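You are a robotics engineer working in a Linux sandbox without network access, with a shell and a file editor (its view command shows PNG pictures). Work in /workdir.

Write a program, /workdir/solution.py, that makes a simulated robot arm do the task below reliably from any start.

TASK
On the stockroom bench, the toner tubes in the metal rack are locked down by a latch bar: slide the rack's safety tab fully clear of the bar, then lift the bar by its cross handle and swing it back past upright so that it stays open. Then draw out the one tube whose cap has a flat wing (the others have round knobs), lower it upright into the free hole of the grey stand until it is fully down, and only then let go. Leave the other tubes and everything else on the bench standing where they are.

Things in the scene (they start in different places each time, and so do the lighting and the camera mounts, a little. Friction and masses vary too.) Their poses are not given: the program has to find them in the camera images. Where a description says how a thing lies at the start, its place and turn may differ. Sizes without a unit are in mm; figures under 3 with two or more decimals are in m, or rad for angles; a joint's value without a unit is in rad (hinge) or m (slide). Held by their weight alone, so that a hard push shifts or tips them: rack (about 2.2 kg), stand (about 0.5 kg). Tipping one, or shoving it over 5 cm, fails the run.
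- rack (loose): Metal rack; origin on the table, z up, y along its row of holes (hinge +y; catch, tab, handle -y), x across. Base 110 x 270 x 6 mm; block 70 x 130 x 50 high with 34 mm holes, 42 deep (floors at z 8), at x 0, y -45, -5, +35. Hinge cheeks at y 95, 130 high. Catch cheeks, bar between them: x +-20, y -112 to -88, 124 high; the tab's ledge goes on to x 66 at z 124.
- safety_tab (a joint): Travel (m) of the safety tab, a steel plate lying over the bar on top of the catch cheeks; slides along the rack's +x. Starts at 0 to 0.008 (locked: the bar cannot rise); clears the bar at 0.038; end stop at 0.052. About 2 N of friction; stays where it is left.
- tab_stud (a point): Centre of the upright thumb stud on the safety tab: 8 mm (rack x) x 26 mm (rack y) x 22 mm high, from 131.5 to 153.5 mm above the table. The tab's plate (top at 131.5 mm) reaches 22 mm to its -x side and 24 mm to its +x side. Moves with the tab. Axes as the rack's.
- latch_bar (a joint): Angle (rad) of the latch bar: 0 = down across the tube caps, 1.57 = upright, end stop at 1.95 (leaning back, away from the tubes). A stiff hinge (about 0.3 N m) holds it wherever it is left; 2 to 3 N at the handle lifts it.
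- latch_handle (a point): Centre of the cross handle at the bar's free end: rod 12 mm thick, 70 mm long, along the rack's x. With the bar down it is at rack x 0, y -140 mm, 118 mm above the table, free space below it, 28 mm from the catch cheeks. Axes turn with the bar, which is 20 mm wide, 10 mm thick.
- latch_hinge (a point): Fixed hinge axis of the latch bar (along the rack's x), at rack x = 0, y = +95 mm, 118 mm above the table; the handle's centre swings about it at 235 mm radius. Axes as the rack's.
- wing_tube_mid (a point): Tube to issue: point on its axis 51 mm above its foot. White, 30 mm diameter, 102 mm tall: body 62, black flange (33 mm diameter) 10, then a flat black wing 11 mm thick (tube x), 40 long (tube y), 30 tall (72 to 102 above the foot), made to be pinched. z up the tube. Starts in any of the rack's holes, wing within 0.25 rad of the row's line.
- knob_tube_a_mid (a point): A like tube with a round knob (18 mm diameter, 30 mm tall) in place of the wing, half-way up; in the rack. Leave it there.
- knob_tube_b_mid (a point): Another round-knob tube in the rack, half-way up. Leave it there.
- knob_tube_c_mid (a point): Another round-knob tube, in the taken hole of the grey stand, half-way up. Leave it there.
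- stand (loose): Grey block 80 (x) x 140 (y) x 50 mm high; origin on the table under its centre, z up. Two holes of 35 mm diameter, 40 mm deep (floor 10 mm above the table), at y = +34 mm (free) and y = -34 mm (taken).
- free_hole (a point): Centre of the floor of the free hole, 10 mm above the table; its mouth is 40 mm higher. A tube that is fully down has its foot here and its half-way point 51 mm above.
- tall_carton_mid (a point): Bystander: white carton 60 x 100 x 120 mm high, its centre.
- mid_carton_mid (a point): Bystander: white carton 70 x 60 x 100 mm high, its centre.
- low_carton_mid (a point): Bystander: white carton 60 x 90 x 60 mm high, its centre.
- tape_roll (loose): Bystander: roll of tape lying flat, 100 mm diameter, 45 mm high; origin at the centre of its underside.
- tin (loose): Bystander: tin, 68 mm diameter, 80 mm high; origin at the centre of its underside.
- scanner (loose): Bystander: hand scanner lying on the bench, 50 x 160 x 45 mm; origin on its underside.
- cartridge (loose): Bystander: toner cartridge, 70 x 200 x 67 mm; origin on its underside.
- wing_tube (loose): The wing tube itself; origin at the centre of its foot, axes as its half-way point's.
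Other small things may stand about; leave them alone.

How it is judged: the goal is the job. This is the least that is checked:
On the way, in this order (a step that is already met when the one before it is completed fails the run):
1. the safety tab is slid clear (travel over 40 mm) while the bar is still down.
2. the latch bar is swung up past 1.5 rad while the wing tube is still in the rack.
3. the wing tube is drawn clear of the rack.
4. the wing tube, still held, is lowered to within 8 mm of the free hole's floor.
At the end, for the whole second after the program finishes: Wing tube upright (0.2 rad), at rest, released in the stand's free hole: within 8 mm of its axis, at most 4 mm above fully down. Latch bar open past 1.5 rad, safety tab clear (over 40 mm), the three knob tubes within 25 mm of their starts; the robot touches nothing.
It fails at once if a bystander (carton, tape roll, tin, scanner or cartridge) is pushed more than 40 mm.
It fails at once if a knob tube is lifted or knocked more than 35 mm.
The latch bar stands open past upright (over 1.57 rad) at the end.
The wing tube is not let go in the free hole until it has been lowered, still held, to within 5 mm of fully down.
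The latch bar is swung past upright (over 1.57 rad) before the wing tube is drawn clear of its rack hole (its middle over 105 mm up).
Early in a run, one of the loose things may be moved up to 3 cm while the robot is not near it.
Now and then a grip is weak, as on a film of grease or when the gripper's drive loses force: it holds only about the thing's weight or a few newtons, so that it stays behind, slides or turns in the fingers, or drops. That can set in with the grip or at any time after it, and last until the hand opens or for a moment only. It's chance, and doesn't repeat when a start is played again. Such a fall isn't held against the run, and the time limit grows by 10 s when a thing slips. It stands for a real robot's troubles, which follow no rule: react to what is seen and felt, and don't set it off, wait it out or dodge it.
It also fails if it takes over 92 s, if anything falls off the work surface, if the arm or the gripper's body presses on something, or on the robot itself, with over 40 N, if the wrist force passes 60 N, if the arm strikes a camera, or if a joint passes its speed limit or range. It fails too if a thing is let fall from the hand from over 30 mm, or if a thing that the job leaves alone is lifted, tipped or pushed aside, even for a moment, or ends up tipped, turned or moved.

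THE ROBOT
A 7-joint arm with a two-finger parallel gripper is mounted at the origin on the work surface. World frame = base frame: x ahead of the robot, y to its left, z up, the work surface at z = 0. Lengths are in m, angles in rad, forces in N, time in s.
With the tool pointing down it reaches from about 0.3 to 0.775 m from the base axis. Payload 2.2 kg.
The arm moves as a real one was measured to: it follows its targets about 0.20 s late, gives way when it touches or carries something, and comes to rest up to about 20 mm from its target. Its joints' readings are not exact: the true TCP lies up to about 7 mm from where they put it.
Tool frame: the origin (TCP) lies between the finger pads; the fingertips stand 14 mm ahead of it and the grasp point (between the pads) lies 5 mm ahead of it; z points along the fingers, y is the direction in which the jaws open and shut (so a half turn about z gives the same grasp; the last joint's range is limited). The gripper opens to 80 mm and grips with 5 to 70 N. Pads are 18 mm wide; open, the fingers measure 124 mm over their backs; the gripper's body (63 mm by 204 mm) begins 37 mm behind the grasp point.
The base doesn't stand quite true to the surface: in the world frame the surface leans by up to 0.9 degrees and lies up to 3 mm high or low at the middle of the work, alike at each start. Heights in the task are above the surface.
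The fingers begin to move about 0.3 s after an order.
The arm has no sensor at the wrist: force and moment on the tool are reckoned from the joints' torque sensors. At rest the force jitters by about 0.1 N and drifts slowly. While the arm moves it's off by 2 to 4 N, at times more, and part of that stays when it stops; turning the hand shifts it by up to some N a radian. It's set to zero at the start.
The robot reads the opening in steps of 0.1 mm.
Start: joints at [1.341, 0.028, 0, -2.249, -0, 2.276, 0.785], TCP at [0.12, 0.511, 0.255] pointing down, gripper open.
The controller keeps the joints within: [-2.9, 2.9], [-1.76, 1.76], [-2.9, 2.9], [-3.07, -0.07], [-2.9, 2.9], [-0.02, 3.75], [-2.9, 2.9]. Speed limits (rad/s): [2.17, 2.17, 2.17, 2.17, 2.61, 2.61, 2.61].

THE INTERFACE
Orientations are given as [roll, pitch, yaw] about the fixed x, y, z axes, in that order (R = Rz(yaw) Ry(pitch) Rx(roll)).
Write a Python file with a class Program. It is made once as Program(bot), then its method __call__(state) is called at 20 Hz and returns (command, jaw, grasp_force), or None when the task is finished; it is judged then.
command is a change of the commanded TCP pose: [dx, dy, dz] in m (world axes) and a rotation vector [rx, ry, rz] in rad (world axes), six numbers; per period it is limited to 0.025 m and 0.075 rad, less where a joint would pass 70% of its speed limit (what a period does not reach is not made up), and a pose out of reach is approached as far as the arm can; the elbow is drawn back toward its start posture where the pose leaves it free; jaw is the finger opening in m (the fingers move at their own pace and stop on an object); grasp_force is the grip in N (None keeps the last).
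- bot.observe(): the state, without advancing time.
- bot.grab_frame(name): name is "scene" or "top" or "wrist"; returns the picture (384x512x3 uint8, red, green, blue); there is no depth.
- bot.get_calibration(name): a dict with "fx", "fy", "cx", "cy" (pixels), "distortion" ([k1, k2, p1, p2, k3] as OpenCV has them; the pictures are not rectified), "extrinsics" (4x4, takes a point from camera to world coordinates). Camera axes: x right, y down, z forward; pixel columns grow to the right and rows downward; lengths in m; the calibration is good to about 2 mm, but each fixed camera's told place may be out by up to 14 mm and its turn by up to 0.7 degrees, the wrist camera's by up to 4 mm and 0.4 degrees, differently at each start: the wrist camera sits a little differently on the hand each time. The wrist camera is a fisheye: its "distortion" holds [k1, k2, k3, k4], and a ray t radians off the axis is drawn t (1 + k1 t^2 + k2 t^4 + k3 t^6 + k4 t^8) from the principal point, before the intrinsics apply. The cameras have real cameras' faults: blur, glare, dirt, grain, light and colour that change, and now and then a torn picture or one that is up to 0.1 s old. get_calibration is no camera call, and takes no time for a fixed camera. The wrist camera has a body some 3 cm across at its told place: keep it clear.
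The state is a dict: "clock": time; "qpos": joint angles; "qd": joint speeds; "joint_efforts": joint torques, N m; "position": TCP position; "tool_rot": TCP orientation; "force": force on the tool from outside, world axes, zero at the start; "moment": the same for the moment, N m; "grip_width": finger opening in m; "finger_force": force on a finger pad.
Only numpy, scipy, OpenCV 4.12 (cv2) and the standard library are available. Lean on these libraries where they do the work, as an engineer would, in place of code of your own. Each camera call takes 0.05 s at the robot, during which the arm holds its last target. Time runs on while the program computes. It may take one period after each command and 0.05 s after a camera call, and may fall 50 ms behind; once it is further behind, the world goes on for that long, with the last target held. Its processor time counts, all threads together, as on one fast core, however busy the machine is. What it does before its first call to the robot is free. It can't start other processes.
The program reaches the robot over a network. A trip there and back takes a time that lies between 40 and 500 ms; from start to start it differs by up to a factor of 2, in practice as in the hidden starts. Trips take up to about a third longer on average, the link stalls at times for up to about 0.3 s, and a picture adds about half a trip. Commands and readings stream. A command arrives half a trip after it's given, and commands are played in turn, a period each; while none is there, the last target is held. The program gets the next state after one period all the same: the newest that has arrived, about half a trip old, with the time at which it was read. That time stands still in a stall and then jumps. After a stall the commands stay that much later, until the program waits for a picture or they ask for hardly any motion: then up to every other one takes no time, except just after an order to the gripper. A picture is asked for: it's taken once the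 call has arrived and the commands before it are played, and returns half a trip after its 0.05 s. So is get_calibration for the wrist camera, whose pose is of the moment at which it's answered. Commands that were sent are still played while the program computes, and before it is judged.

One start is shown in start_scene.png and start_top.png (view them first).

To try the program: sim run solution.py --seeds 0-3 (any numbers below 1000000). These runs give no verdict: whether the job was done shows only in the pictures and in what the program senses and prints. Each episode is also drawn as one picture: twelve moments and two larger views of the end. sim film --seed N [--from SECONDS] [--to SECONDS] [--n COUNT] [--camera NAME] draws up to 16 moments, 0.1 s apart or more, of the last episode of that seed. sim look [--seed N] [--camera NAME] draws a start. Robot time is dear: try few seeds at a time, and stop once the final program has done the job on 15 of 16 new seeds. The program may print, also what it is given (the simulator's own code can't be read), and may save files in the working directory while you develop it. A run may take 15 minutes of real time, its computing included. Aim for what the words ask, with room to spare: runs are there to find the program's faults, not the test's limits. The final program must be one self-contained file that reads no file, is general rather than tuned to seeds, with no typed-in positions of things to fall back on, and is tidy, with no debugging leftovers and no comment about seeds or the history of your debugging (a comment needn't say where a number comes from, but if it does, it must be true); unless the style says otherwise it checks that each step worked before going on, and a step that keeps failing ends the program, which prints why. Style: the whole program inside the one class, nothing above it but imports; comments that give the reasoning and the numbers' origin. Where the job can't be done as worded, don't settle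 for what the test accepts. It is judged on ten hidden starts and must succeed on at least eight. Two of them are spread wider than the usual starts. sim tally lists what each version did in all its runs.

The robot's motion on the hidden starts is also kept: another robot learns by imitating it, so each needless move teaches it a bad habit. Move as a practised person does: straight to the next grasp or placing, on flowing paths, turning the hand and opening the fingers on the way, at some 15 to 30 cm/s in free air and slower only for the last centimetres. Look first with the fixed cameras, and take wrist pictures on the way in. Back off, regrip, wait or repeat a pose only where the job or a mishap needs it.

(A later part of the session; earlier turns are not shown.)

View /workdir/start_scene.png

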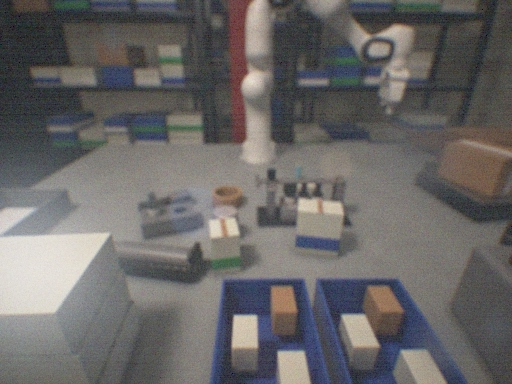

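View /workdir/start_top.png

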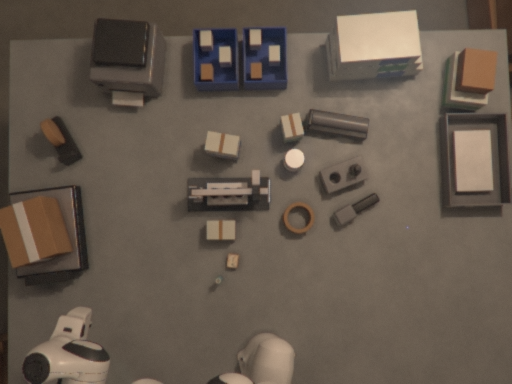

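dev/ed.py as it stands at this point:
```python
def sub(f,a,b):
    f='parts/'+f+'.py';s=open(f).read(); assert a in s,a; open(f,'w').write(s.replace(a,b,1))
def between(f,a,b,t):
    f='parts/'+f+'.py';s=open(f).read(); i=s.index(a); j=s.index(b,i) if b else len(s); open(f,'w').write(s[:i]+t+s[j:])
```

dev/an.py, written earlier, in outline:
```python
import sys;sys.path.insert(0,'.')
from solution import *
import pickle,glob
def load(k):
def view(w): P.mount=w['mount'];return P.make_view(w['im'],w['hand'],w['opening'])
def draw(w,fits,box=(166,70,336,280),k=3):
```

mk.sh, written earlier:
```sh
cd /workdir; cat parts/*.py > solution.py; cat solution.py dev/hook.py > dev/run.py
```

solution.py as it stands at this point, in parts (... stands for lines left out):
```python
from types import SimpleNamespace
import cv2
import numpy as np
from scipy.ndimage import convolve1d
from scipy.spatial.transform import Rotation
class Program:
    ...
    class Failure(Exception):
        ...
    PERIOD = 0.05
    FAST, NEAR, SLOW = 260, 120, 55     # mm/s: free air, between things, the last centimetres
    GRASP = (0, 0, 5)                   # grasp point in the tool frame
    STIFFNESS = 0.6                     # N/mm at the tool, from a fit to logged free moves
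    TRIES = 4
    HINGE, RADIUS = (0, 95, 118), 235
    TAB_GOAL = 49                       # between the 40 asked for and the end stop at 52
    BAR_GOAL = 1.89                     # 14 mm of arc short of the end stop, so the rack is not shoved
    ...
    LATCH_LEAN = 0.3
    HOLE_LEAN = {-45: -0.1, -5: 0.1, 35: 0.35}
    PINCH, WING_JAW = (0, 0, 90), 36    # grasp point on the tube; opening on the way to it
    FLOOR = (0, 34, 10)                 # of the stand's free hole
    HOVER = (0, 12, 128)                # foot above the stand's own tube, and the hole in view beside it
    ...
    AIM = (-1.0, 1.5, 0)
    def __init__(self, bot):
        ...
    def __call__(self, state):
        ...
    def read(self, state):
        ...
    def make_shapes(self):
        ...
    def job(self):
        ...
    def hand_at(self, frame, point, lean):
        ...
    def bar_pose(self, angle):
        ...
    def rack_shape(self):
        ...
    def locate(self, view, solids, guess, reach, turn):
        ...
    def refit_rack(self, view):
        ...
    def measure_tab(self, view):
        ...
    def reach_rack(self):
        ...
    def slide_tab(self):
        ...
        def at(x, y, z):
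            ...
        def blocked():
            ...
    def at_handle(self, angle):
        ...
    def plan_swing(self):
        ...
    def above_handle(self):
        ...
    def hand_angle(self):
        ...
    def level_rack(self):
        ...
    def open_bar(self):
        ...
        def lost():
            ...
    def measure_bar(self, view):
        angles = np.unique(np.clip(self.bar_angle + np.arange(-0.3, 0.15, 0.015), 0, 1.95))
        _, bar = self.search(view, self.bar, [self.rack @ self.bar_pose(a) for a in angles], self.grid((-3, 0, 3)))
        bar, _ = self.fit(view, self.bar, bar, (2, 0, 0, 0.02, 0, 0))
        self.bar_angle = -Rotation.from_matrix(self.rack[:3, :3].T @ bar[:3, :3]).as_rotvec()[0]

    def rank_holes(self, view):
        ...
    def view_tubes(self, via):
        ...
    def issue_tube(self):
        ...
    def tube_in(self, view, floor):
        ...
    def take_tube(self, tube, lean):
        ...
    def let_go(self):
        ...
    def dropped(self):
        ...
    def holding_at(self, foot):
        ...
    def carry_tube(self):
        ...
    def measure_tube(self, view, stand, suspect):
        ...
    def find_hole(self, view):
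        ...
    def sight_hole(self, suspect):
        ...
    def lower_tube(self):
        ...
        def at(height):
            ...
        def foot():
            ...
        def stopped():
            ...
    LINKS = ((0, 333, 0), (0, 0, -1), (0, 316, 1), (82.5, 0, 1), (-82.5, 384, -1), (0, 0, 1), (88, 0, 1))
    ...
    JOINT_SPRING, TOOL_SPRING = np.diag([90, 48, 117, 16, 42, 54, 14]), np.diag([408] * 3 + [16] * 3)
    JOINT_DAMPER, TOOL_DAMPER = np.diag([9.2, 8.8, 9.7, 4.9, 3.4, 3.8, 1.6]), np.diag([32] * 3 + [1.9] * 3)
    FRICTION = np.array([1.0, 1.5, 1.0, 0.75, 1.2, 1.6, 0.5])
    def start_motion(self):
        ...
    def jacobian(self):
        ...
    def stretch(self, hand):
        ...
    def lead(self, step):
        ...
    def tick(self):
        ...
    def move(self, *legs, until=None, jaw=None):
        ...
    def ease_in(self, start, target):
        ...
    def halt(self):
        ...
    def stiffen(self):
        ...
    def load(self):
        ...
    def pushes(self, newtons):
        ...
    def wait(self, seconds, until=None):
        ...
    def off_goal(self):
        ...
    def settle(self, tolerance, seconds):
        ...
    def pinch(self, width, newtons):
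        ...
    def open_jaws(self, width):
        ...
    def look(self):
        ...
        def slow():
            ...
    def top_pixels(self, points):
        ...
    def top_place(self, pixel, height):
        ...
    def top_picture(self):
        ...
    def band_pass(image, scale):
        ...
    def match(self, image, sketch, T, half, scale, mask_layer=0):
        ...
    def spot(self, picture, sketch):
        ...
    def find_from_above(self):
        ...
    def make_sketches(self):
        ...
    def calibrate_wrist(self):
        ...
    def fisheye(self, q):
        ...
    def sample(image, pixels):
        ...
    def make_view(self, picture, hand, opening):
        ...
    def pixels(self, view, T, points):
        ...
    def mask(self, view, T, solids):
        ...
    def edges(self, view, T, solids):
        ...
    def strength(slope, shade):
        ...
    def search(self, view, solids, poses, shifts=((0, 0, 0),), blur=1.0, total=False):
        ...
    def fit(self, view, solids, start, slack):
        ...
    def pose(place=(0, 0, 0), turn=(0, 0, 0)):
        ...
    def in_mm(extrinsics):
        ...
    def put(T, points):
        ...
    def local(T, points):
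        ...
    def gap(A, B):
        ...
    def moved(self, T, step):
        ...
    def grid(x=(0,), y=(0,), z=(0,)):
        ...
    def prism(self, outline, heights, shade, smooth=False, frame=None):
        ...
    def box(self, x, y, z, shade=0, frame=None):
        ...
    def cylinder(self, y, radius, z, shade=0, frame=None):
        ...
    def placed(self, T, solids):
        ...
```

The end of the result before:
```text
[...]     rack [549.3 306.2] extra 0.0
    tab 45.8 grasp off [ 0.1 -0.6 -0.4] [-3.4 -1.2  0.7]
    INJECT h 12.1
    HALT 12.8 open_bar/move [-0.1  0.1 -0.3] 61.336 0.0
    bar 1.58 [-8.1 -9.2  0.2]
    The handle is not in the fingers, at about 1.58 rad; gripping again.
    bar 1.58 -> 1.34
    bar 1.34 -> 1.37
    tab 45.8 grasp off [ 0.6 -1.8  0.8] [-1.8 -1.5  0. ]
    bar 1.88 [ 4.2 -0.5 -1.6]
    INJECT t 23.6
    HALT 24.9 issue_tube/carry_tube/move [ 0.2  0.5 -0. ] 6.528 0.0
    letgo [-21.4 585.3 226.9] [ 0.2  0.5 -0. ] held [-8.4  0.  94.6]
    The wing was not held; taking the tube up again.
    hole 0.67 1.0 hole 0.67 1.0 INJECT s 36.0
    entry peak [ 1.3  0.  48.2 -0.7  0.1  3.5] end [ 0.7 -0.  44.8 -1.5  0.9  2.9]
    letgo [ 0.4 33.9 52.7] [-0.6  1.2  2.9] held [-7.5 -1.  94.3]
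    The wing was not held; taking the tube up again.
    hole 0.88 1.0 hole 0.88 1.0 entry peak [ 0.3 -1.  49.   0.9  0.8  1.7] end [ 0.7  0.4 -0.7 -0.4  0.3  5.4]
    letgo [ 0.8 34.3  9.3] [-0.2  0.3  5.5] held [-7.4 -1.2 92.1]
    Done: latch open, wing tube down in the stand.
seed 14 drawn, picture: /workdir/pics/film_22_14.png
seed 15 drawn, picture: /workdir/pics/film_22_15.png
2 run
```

View /workdir/pics/film_22_14.png

```bash
cd /workdir; PYTHONPATH=dev python3 - <<'E'
from ed import *
sub('1_job',"np.arange(-0.3, 0.15, 0.015)","np.arange(-0.45, 0.1, 0.015)")
E
sh mk.sh; sed -n 1,520p solution.py; awk 'length>120' solution.py; wc solution.py
cat > dev/a7.py <<'E'
from an import *
for k in ('484_388','483_207'):
    d=load(k);w=d['views'][3];v=view(w);P.rack=w['rack']
    print([(round(float(a),2),int(100*P.search(v,P.bar,[P.rack@P.bar_pose(a)],P.grid((-3,0,3)))[0])) for a in w['bar_angle']+np.arange(-.45,.1,.02)])
E
python3 dev/a7.py
```

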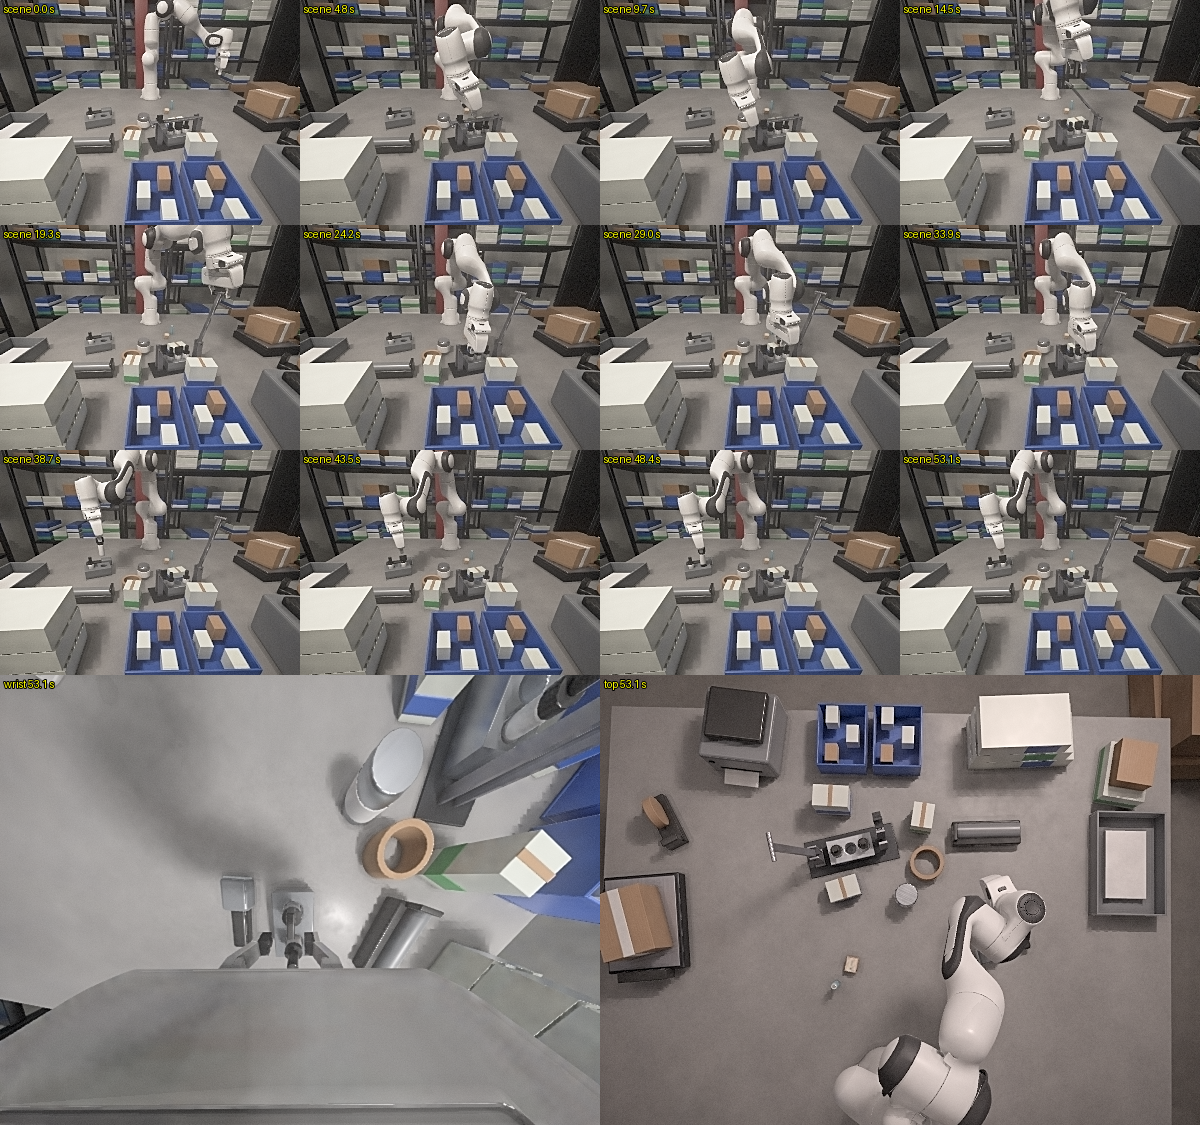

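```text
from types import SimpleNamespace

import cv2
import numpy as np
from scipy.ndimage import convolve1d
from scipy.spatial.transform import Rotation


class Program:
    """Unlatch the rack, draw the wing tube and stand it in the free hole.

    The top camera finds rack and stand to a few centimetres. Before each contact one wrist picture,
    fitted with a model made from the task's dimensions, brings that to a millimetre or two.

    The jaws stay along the rack's x throughout: that way one pad pushes the stud, the pads pinch the
    handle's ends and serve as its pivot, and they meet the wing's flats, with no turning in between.

    Lengths are in mm inside the program. Steps that take time are generators that yield one command
    per period.
    """

    class Failure(Exception):
        """A step that keeps failing; it ends the program."""

    PERIOD = 0.05
    FAST, NEAR, SLOW = 260, 120, 55     # mm/s: free air, between things, the last centimetres
    GRASP = (0, 0, 5)                   # grasp point in the tool frame
    STIFFNESS = 0.6                     # N/mm at the tool, from a fit to logged free moves
    TRIES = 4

    HINGE, RADIUS = (0, 95, 118), 235
    TAB_GOAL = 49                       # between the 40 asked for and the end stop at 52
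    BAR_GOAL = 1.89                     # 14 mm of arc short of the end stop, so the rack is not shoved
    # Lean of the hand about the jaw axis, away from the hinge. At the handle it keeps the palm off the
    # stud. At the hole nearest the hinge it keeps the wrist camera some 2 cm off the open bar; at the
    # hole nearest the catch the hand leans the other way, again for the stud.
    LATCH_LEAN = 0.3
    HOLE_LEAN = {-45: -0.1, -5: 0.1, 35: 0.35}
    PINCH, WING_JAW = (0, 0, 90), 36    # grasp point on the tube; opening on the way to it
    FLOOR = (0, 34, 10)                 # of the stand's free hole
    HOVER = (0, 12, 128)                # foot above the stand's own tube, and the hole in view beside it
    # Wrist pictures show the bench tilted by about 0.02 rad against the arm's own vertical, which over
    # the 7 cm from foot to mouth shifts the hole. This correction was measured by probing the mouth.
    AIM = (-1.0, 1.5, 0)

    def __init__(self, bot):
        cv2.setNumThreads(1)
        self.bot = bot
        self.make_shapes()
        self.make_sketches()
        self.jaw, self.grip = 80, 30
        self.tab_travel, self.bar_angle = 4.0, 0.0      # as the task says they start
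        self.extra_lean = 0.0
        self.steps = self.job()

    def __call__(self, state):
        self.read(state)
        try:
            return next(self.steps), self.jaw / 1000, self.grip
        except StopIteration:
            print("Done: latch open, wing tube down in the stand.")
        except self.Failure as why:
            print("Stopped:", why)
        return None

    def read(self, state):
        self.clock = state["clock"]
        self.hand = self.pose(1000 * np.asarray(state["position"]),
                              Rotation.from_euler("xyz", state["tool_rot"]).as_rotvec())
        self.joints = state["qpos"]
        self.force = np.asarray(state["force"])
        self.opening = 1000 * state["grip_width"]
        self.squeeze = state["finger_force"]

    def make_shapes(self):
        """Sizes are the task's. The fingers, the hinge cheeks, the bar's tail and the 5 mm offset of
        the rack's base were read off wrist pictures."""
        box, cylinder = self.box, self.cylinder
        self.palm = [box((-30, 21), (y, y + 26), (-70, -36)) for y in range(-104, 104, 26)]
        self.finger = [box((-9, 9), (0, 13), (-5, 14)), box((-10, 10), (5, 22), (-20, -3)),
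                       box((-10, 10), (8, 27), (-40, -15))]
        self.pad = [box((-8.7, 8.7), (0, 8.5), (-4, 13.5), -1)]
        self.rack_body = [box((-55, 55), (-140, 130), (5, 6), -1), box((-35, 35), (-70, 60), (6, 50), 1),
                          box((20, 66), (-112, -88), (123, 124), 1),
                          box((-18, -12), (83, 107), (129, 130), 1), box((12, 18), (83, 107), (129, 130), 1)]
        self.flanges = [cylinder(y, 16.5, (70, 80), -1) for y in self.HOLE_LEAN]
        self.bar = [box((-10, 10), (-232, 6), (-5, 5), 1),
                    cylinder(-self.RADIUS, 6, (-35, 35), 0, self.pose(turn=(0, np.pi / 2, 0)))]
        self.tab = [box((-22, 24), (-113, -87), (126, 131.5), -1), box((-4, 4), (-113, -87), (131.5, 153.5), -1)]
        self.wing_tube = [cylinder(0, 15, (0, 62), 1), cylinder(0, 16.5, (62, 72), -1),
                          box((-5.5, 5.5), (-20, 20), (72, 102), -1)]
        self.hole = [cylinder(self.FLOOR[1], 17.5, (50, 50.01), -1)]

    # ------------------------------------------------------------------- the job

    def job(self):
        self.start_motion()
        self.calibrate_wrist()
        self.rack, self.stand = self.find_from_above()
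        yield from self.reach_rack()
        yield from self.slide_tab()
        yield from self.open_bar()
        yield from self.issue_tube()

    def hand_at(self, frame, point, lean):
        """Hand pose with the grasp point at a point of the frame, jaws along its x, camera towards +y."""
        down = np.array([[0, 1, 0, 0], [1, 0, 0, 0], [0, 0, -1, self.GRASP[2]], [0, 0, 0, 1]])
        return frame @ self.pose(point, (lean, 0, 0)) @ down

    def bar_pose(self, angle):
        return self.pose(self.HINGE, (-angle, 0, 0))

    def rack_shape(self):
        return (self.rack_body + self.flanges + self.placed(self.bar_pose(self.bar_angle), self.bar)
                + self.placed(self.pose((self.tab_travel, 0, 0)), self.tab))

    def locate(self, view, solids, guess, reach, turn):
        """Pose and share of edges found of a thing that stands within reach (mm) and turn of the guess."""
        span = np.arange(-reach, reach + 1, 4)
        poses = [guess @ self.pose(turn=(0, 0, a)) for a in np.linspace(-turn, turn, 2 * round(turn / 0.05) + 1)]
        _, start = self.search(view, solids, poses, self.grid(span, span))
        # The surface's lean and the joints' errors allow about 0.012 rad of tilt and 5 mm of height.
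        return self.fit(view, solids, start, (5, 5, 5, 0.012, 0.012, 0.04))

    def refit_rack(self, view):
        """The joints' errors change with the arm's posture, so each new picture renews the rack's pose."""
        rack, found = self.locate(view, self.rack_shape(), self.rack, 44, 0)
        if found < 0.6:
            rack, found = self.locate(view, self.rack_shape(), self.rack, 44, 0.1)
        if found > 0.45:
            self.rack = rack

    def measure_tab(self, view):
        _, tab = self.search(view, self.tab, [self.rack @ self.pose((x, 0, 0)) for x in (4, 19, 34, 49)],
                             self.grid(range(-7, 8), (-1, 0, 1)), 0.6)
        self.tab_travel = self.local(self.rack, tab[:3, 3])[0]

    def reach_rack(self):
        """Go to above the stud and fix the rack's pose with the wrist camera."""
        for _ in range(self.TRIES):
            # The fingertips pass 35 mm over the stud, the highest thing here, wherever the rack really is.
            yield from self.move(*self.ease_in(self.goal, self.hand_at(self.rack, (26, -115, 200), self.LATCH_LEAN)))
            view = yield from self.look()
            # The top camera may be 3 cm out, and the rack may have been moved 3 cm since.
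            rack, found = self.locate(view, self.rack_shape(), self.rack, 60, 0.05)
            if found < 0.55:
                rack, found = self.locate(view, self.rack_shape(), self.rack, 72, 0.35)
            if found > 0.45:
                # Most of the difference is the top camera's error, which the stand shares.
                self.stand = self.moved(self.stand, self.gap(rack, self.rack)[:3] * (1, 1, 0))
                self.rack = rack
                return
        raise self.Failure("the wrist camera does not find the rack where the top camera saw it")

    def slide_tab(self):
        """Push the stud with the inside of one open finger; this needs no grip. Ends above the handle."""
        def at(x, y, z):
            return self.hand_at(self.rack, (x, y, z), self.LATCH_LEAN)

        def blocked():
            if self.squeeze > 0.4:      # the pad feels the stud
                felt.append(self.local(self.rack, self.put(self.hand, self.GRASP))[0] - lead)
            return np.linalg.norm(self.load()) > 9

        # The pad is 40 from the hand's middle and the stud's face 4 from its own. At z 148 the fingertips
        # run 5 above the tab's plate.
        lead = 40 - 4
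        end = self.TAB_GOAL + lead
        way_in = []
        for _ in range(self.TRIES):
            felt = [0]
            start = min(self.tab_travel, 30) + lead - 14
            if not (yield from self.move(*way_in, (at(start, -104, 166), self.NEAR), (at(start + 1, -100, 148), 80),
                                         (at(end, -100, 148), self.SLOW), until=blocked)):
                yield from self.wait(0.8, lambda: blocked() or self.off_goal() @ self.rack[:3, 0] < 2)
            yield from self.move((self.moved(self.goal, self.rack[:3, :3] @ (-8, -6, 1)), 80),
                                 (self.moved(self.goal, self.rack[:3, :3] @ (-24, -46, 3)), 150),
                                 (self.above_handle(), 150))
            view = yield from self.look()
            self.tab_travel = max(felt)
            self.refit_rack(view)
            if self.tab_travel < 43:
                self.measure_tab(view)
            if self.tab_travel >= 43:
                return
            end = min(end + 3, 53 + lead)
            way_in = [(at(10, -140, 178), self.NEAR)]
        raise self.Failure(f"the safety tab stays at {self.tab_travel:.0f} mm")

    def at_handle(self, angle):
        lean = self.LATCH_LEAN + self.extra_lean * angle / self.BAR_GOAL
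        return self.hand_at(self.rack, self.put(self.bar_pose(angle), (0, -self.RADIUS, 0)), lean)

    def plan_swing(self):
        """With a far rack the open handle is at the edge of reach; leaning more keeps the wrist nearer."""
        while self.stretch(self.at_handle(self.BAR_GOAL)) > 0.94 and self.extra_lean < 0.55:
            self.extra_lean += 0.05

    def above_handle(self):
        return self.at_handle(self.bar_angle) @ self.pose((0, 0, -35))

    def hand_angle(self):
        """Angle of the grasp point about the hinge."""
        _, y, z = self.local(self.rack, self.put(self.hand, self.GRASP)) - self.HINGE
        return np.arctan2(z, -y)

    def level_rack(self):
        """Drop most of the rack's fitted tilt, keeping the handle in place. The tilt includes the error
        of the hand's own attitude, which over the bar's length would misplace the hinge by 5 mm."""
        handle = self.bar_pose(self.bar_angle) @ self.pose((0, -self.RADIUS, 0))
        turn = 0.7 * np.cross(self.rack[:3, 2], (0, 0, 1))
        self.rack = self.moved(self.rack @ handle, np.r_[0, 0, 0, turn]) @ np.linalg.inv(handle)

    def open_bar(self):
        """Pinch the ends of the 70 mm handle and carry it round the hinge."""
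        def lost():
            if abs(self.opening - 70) < 2:
                self.bar_angle = self.hand_angle()
            # The hinge decides the path: across it the hand gives way, or it would drag the rack.
            along = (self.rack @ self.bar_pose(self.bar_angle))[:3, 2]
            self.soft = np.eye(3) - np.outer(along, along)
            return self.opening < 66 or np.linalg.norm(self.load()) > 13

        self.plan_swing()
        for _ in range(self.TRIES):
            bumped = yield from self.move((self.at_handle(self.bar_angle) @ self.pose((0, 0, -27)), 50),
                                          (self.at_handle(self.bar_angle), self.SLOW), until=self.pushes(7))
            slipped = True
            if not bumped and (yield from self.pinch(70, 25)):
                self.level_rack()
                arc = np.linspace(self.bar_angle, self.BAR_GOAL, 31)[1:]
                speeds = np.minimum(180, 70 + 600 * np.minimum(arc - arc[0], arc[-1] - arc).clip(0))
                slipped = yield from self.move(*[(self.at_handle(a), v) for a, v in zip(arc, speeds)], until=lost)
                self.jaw = 80           # the arm arrives within the fingers' 0.3 s delay
                slipped = slipped or (yield from self.wait(0.3, lost))
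            yield from self.open_jaws(80)
            self.stiffen()
            if self.bar_angle > (1.84 if slipped else 1.78):
                return
            # The hinge holds the bar where it was left: find it again and go on from there.
            print(f"The handle is not in the fingers, at about {self.bar_angle:.2f} rad; gripping again.")
            yield from self.move((self.goal @ self.pose((0, 0, -25)), self.NEAR), (self.above_handle(), self.NEAR))
            view = yield from self.look()
            self.measure_bar(view)
            self.refit_rack(view)
            self.measure_bar(view)
            yield from self.move((self.above_handle(), self.NEAR))
        raise self.Failure(f"the latch bar will not go beyond {self.bar_angle:.2f} rad")

    def measure_bar(self, view):
        angles = np.unique(np.clip(self.bar_angle + np.arange(-0.45, 0.1, 0.015), 0, 1.95))
        _, bar = self.search(view, self.bar, [self.rack @ self.bar_pose(a) for a in angles], self.grid((-3, 0, 3)))
        bar, _ = self.fit(view, self.bar, bar, (2, 0, 0, 0.02, 0, 0))
        self.bar_angle = -Rotation.from_matrix(self.rack[:3, :3].T @ bar[:3, :3]).as_rotvec()[0]

    def rank_holes(self, view):
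        """The rack's holes as (y, wing's turn), ordered by how well a wing there explains the whole row."""
        play = self.grid((-1, 0, 1), (-1, 0, 1))
        scores = []
        for y in self.HOLE_LEAN:
            knobs = [self.cylinder(other, 9, (80, 110), -1) for other in self.HOLE_LEAN if other != y]
            rows = [(self.flanges + knobs + self.placed(self.pose((0, y, 8), (0, 0, turn)), self.wing_tube[2:]), turn)
                    for turn in np.linspace(-0.24, 0.24, 5)]
            scores.append(max((self.search(view, row, [self.rack], play, 0.6)[0], y, turn) for row, turn in rows))
        return [s[1:] for s in sorted(scores, reverse=True)]

    def view_tubes(self, via):
        """Wing and flange are both black: only from the side does the wing stand out against the block."""
        beside = self.hand_at(self.rack, (45, -38, 170), 0.1)
        yield from self.move((via, 180), *self.ease_in(via, beside), jaw=(0.5, self.WING_JAW))
        view = yield from self.look()
        self.refit_rack(view)
        return view

    def issue_tube(self):
        """Take the wing tube to the stand. If it slips back into either hole, it is taken up again."""
        # The way starts level, so that the palm and the camera pass over the handle.
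        view = yield from self.view_tubes(self.moved(self.goal, self.rack[:3, :3] @ (0, -45, 6)))
        for y, turn in self.rank_holes(view):
            # The hand follows only part of the wing's turn, for the stud's sake; the tube turns the rest.
            home = self.rack @ self.pose((0, y, 8), (0, 0, np.clip(turn, -0.12, 0.12)))
            holding = yield from self.take_tube(home, self.HOLE_LEAN[y])
            if not 15 < self.opening < 21:
                break
            print("That is an 18 mm knob, not the wing; trying the next tube.")
            yield from self.let_go()
        else:
            raise self.Failure("none of the rack's tubes has a wing")
        for attempt in range(1, self.TRIES + 1):
            placed = holding and (yield from self.carry_tube()) and (yield from self.lower_tube())
            yield from self.let_go()
            floor, tube = self.stand @ self.pose(self.FLOOR), None
            if np.linalg.norm(self.gap(self.hand, floor)[:2]) < 60:
                tube, lean = self.tube_in((yield from self.look()), floor), 0.1
                if placed and tube is not None:
                    return
            elif np.linalg.norm(self.gap(self.hand, home)[:2]) < 120:
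                view = yield from self.view_tubes(self.goal)
                tube, lean = self.tube_in(view, self.rack @ self.pose((0, y, 8))), self.HOLE_LEAN[y]
            if tube is None:
                raise self.Failure("the wing tube has left the fingers and stands in neither hole")
            if attempt < self.TRIES:
                print("The wing was not held; taking the tube up again.")
                holding = yield from self.take_tube(tube, lean)
        raise self.Failure("the wing tube could not be kept in the fingers")

    def tube_in(self, view, floor):
        """The wing tube's place, if it explains the picture about as well as an empty hole would.

        The flange is itself a dark disc and so half passes for a hole, hence the allowance.
        """
        play = self.grid(range(-4, 5), range(-4, 5))
        poses = [floor @ self.pose(turn=(0, 0, a)) for a in np.linspace(-0.4, 0.4, 7)]
        full, tube = self.search(view, self.wing_tube[1:], poses, play, 0.7)
        empty, _ = self.search(view, self.hole, [floor @ self.pose(np.negative(self.FLOOR))], play, 0.7)
        return self.moved(floor, self.gap(tube, floor)[:3]) if full > 0.65 * empty else None

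    def take_tube(self, tube, lean):
        """Pinch the wing 12 below its top, which keeps the palm above the 120 mm carton."""
        grasp = self.hand_at(tube, self.PINCH, lean)
        bumped = yield from self.move((self.moved(grasp, 30 * tube[:3, 2]), 150), (grasp, self.SLOW),
                                      until=self.pushes(7))
        if bumped or not (yield from self.pinch(11, 40)):
            return False
        # The pads centre the wing and square it up; along them it lies where the hand came to rest.
        x, _, z = self.local(self.hand, grasp[:3, 3])
        self.held = self.taken = self.pose((x, 0, z)) @ np.linalg.inv(grasp) @ tube
        return True

    def let_go(self):
        yield from self.open_jaws(self.WING_JAW)
        self.tip = self.GRASP
        yield from self.move((self.moved(self.goal, (0, 0, 45)), 150))

    def dropped(self):
        return self.opening < 7

    def holding_at(self, foot):
        """Hand pose that has the tube upright with its foot at this point of the stand."""
        return self.stand @ self.pose(foot) @ np.linalg.inv(self.held)

    def carry_tube(self):
        """Draw the tube straight up past its neighbours, then over the stud to above the stand."""
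        start, end = self.goal, self.holding_at(self.HOVER)
        up = (start @ self.held)[:3, 2]
        way = self.gap(end, start) * (1, 1, 0, 1, 1, 1)
        distance = np.linalg.norm(way[:3])
        legs = [(self.moved(start, 45 * up), 100)]
        if distance > 60:
            # 180 up, the foot clears the stud by 15 mm even if the wing has slid to the very fingertips.
            legs += [(self.moved(start, way * min(ahead / distance, 0.7) + np.r_[rise * up, 0, 0, 0]), self.FAST)
                     for ahead, rise in ((0, 140), (15, 172), (60, 184), (170, 180))]
        return not (yield from self.move(*legs, *self.ease_in(legs[-1][0], end), until=self.dropped))

    def measure_tube(self, view, stand, suspect):
        """See how the tube really sits in the fingers: it can slide, and turn about the jaw axis.

        Seen almost end-on in poor light, a firmly held tube can look slipped, so it takes clear evidence
        unless a slip is already suspected.
        """
        pivot = self.pose(self.PINCH)
        shape = self.placed(np.linalg.inv(pivot), self.wing_tube)
        taken = view.hand @ self.taken @ pivot
        firm, _ = self.fit(view, shape, taken, (0.7, 1.2, 1.2, 0.015, 0.008, 0.02))
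        # The hole's rim looks much like the foot's, so it is left out when testing for a slip.
        rest = SimpleNamespace(**{**vars(view), "clear": view.clear.copy()})
        self.mask(rest, stand, [self.cylinder(self.FLOOR[1], 21, (50, 51))])
        poses = [firm @ self.pose(turn=(a, 0, 0)) for a in np.linspace(-0.4, 0.4, 21)]
        _, loose = self.search(rest, shape, poses, self.grid((0,), range(-8, 9, 2), range(-18, 11, 2)), total=True)
        loose, _ = self.fit(rest, shape, loose, (0.5, 1.5, 1.5, 0.03, 0.005, 0.02))
        for_firm, for_loose = (self.search(rest, shape, [T], total=True)[0] for T in (firm, loose))
        tube = (loose if for_loose > 1.3 * for_firm + (3 if suspect else 8) else firm) @ np.linalg.inv(pivot)
        self.held = np.linalg.inv(view.hand) @ tube
        self.tip = self.held[:3, 3]

    def find_hole(self, view):
        """Score, stand pose and share in view of the best match for the free hole beside the held tube.

        Only the rim is fitted: in some lights the grey block hardly shows against the bench.
        """
        view = SimpleNamespace(**{**vars(view), "clear": view.clear.copy()})
        self.mask(view, view.hand @ self.held, self.wing_tube)
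        span = np.arange(-45, 46, 1.5)
        score, stand = self.search(view, self.hole, [self.stand], self.grid(span, span))
        stand, _ = self.fit(view, self.hole, stand, (5, 5, 2, 0, 0, 0))
        return score, stand, self.sample(view.clear, self.pixels(view, stand, self.hole[0].corners)).mean()

    def sight_hole(self, suspect):
        """Fix the foot and the hole in one picture, so that the camera's errors cancel between them."""
        for _ in range(self.TRIES):
            view = yield from self.look()
            if self.dropped():
                return False
            self.measure_tube(view, self.find_hole(view)[1], suspect)
            score, stand, shown = self.find_hole(view)
            if score > 0.55:
                self.stand = stand @ self.pose(self.AIM)
                if shown > 0.55:
                    return True
            # Further towards the taken hole, the tube hides less of the free one.
            foot = np.add(self.HOVER, (0, -5, 0) if score > 0.55 else (0, -35, 25))
            yield from self.move((self.holding_at(foot), self.NEAR))
        raise self.Failure("the wrist camera does not find the stand's free hole")

    def lower_tube(self):
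        """Lower the tube until it is felt to stand on the hole's floor; False if it left the fingers."""
        def at(height):
            return self.holding_at(np.add(self.FLOOR, (*aim, height)))

        def foot():
            return self.local(self.stand, self.put(self.hand, self.tip)) - self.FLOOR

        def stopped():
            return self.dropped() or self.load()[2] > 5

        # The hole leaves 2.5 mm all round. If a new look does not help, aim a little to each side.
        aims = [(0, 0)] + 2 * [(0, 0), (0, 3), (0, -3), (-3, 0), (3, 0)]
        for attempt, aim in enumerate(aims):
            legs = []
            if aim == (0, 0):
                if foot()[2] < 80:
                    yield from self.move((self.holding_at(self.HOVER), self.NEAR), until=self.dropped)
                if not (yield from self.sight_hole(suspect=attempt == 1)):
                    return False
                legs = [(at(86), 90)]
            if not (yield from self.move(*legs, (at(52), 65), until=stopped)):
                yield from self.wait(0.8, lambda: np.linalg.norm(foot()[:2] - aim) < 1.5)
                if not (yield from self.move((at(36), 35), (at(14), self.SLOW), (at(-16), 28), until=stopped)):
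                    yield from self.wait(0.5, stopped)
            if self.dropped():
                return False
            if foot()[2] < 22:          # the rim's step is 36 up; heights are good to about 6
                return True
            print(f"The tube stops {foot()[2]:.0f} mm above the floor; lifting it to try again.")
            yield from self.move((self.moved(self.goal, (0, 0, 16)), 80), until=self.dropped)
        raise self.Failure("the tube does not go down the free hole")

    # -------------------------------------------------------------------- motion

    # The arm is a Franka Panda: its published link table (offset a, length d, twist in quarter turns).
    LINKS = ((0, 333, 0), (0, 0, -1), (0, 316, 1), (82.5, 0, 1), (-82.5, 384, -1), (0, 0, 1), (88, 0, 1))
    # Springs and dampers in the joints and at the tool, and the joints' dry friction (SI units), fitted
    # to logged moves; the fit reproduces them to about 1 mm.
    JOINT_SPRING, TOOL_SPRING = np.diag([90, 48, 117, 16, 42, 54, 14]), np.diag([408] * 3 + [16] * 3)
    JOINT_DAMPER, TOOL_DAMPER = np.diag([9.2, 8.8, 9.7, 4.9, 3.4, 3.8, 1.6]), np.diag([32] * 3 + [1.9] * 3)
    FRICTION = np.array([1.0, 1.5, 1.0, 0.75, 1.2, 1.6, 0.5])

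    def start_motion(self):
        self.goal = self.hand.copy()        # where the hand should be
        self.sent = self.hand.copy()        # sum of the commands so far
        self.lagged = [self.goal] * 2
        self.expected = [self.goal] * 7
        self.trail = [(self.clock - self.PERIOD, self.hand)] * 3
        self.trim, self.error, self.sliding = np.zeros(6), np.zeros(6), np.zeros(7)
        self.tip = self.GRASP               # the point of the tool frame that is steered
        self.soft = np.zeros((3, 3))        # projects onto the directions in which the hand gives way
        self.forces = [self.force] * 20
        self.tare = self.force              # the force reading in free air

    def jacobian(self):
        T, columns = np.eye(4), []
        for (a, d, twist), angle in zip(self.LINKS, self.joints):
            T = T @ self.pose((a, 0, 0), (twist * np.pi / 2, 0, 0)) @ self.pose((0, 0, d), (0, 0, angle))
            columns.append(np.r_[np.cross(T[:3, 2], self.hand[:3, 3] - T[:3, 3]) / 1000, T[:3, 2]])
        return np.transpose(columns)

    def stretch(self, hand):
        """Roughly, the distance from shoulder to wrist for a hand pose, as a share of the 719 mm possible."""
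        x, y, z = self.put(hand, (0, 0, -205))
        return np.hypot(np.hypot(x, y) - 88, z - 333) / 719

    def lead(self, step):
        """How far the command must differ from the goal, moving by this step, to keep the hand on its path.

        Friction holds each joint back against its direction of travel, so that the hand would swerve by
        some 6 mm wherever a joint reverses, and the joints do not all lag alike.
        """
        metres = np.array([1e-3, 1e-3, 1e-3, 1, 1, 1])
        J = self.jacobian()
        inverse = np.linalg.pinv(J)
        elbow_return = -0.037 * self.joints[2] * (np.eye(7) - inverse @ J)[2]
        turn = inverse @ (step * metres) + elbow_return
        self.sliding = np.clip(self.sliding + turn / 0.002, -1, 1)
        spring = self.JOINT_SPRING + J.T @ self.TOOL_SPRING @ J
        damper = self.JOINT_DAMPER + J.T @ self.TOOL_DAMPER @ J
        # Cancelling all the friction overshoots. The damping is evened out to a lag of 0.14 s, not cancelled.
        torque = 0.75 * self.FRICTION * self.sliding + (damper - 0.14 * spring) @ turn / self.PERIOD
        return J @ np.linalg.solve(spring, torque) / metres

    def tick(self):
        """One period's command: the goal, the lead, and a PI trim for what the lead misses.

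        The hand is compared with where an evenly lagging arm would be by now (two first-order lags and a
        delay that may vary with the network), so that the lag itself does not wind the trim up.
        """
        advance = 0.5 * self.gap(self.goal, self.lagged[0])
        first = self.moved(self.lagged[0], advance)
        self.lagged = [first, self.moved(self.lagged[1], 0.5 * self.gap(first, self.lagged[1]))]
        self.expected = self.expected[1:] + self.lagged[1:]
        if self.clock > self.trail[-1][0]:  # a stalled link repeats old readings
            self.trail = self.trail[1:] + [(self.clock, self.hand)]
            self.forces = self.forces[1:] + [self.force]
            tip = self.pose(self.tip)
            error = self.gap(self.expected[0] @ tip, self.hand @ tip)
            span = self.gap(self.expected[4] @ tip, self.expected[0] @ tip)
            weighted = span * (1, 1, 1, 1e4, 1e4, 1e4)      # turns count at 100 mm radius
            error += span * np.clip(-error @ weighted / (span @ weighted + 1e-9), -1, 1)
            error[:3] += self.soft @ (self.load() / self.STIFFNESS - 0.6 * error[:3])
            limit = np.array([6, 6, 6, 0.03, 0.03, 0.03])
            self.error = np.clip(error, -limit, limit)
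            rate = np.repeat([1.9, 1.0], 3)
            most = np.array([30, 30, 30, 0.06, 0.06, 0.06])
            self.trim = np.clip(self.trim + self.PERIOD * rate * self.error, -most, most)
        offset = self.lead(advance) + self.trim + self.error * np.repeat([0.3, 0], 3)
        step = self.gap(self.moved(self.goal, offset), self.sent)
        step /= max(1, np.linalg.norm(step[:3]) / 22, np.linalg.norm(step[3:]) / 0.06)
        self.sent = self.moved(self.sent, step)
        return np.r_[step[:3] / 1000, step[3:]]

    def move(self, *legs, until=None, jaw=None):
                    and np.linalg.norm(self.gap(self.hand, before) * (1, 1, 1, 100, 100, 100)) < 12 * (self.clock - then))
                                   matrix=np.array([[told["fx"], 0, told["cx"]], [0, told["fy"], told["cy"]], [0, 0, 1]]))
  941  6368 51524 solution.py
[(0.57, 29), (0.59, 29), (0.61, 31), (0.63, 34), (0.65, 35), (0.67, 34), (0.69, 34), (0.71, 35), (0.73, 37), (0.75, 37), (0.77, 39), (0.79, 39), (0.81, 35), (0.83, 38), (0.85, 41), (0.87, 40), (0.89, 36), (0.91, 34), (0.93, 38), (0.95, 34), (0.97, 39), (0.99, 38), (1.01, 35), (1.03, 33), (1.05, 33), (1.07, 35), (1.09, 33), (1.11, 34)]
[(1.13, 30), (1.15, 31), (1.17, 31), (1.19, 30), (1.21, 29), (1.23, 31), (1.25, 32), (1.27, 30), (1.29, 33), (1.31, 34), (1.33, 37), (1.35, 36), (1.37, 35), (1.39, 36), (1.41, 35), (1.43, 36), (1.45, 34), (1.47, 31), (1.49, 33), (1.51, 33), (1.53, 29), (1.55, 27), (1.57, 33), (1.59, 28), (1.61, 22), (1.63, 29), (1.65, 29), (1.67, 29)]
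```

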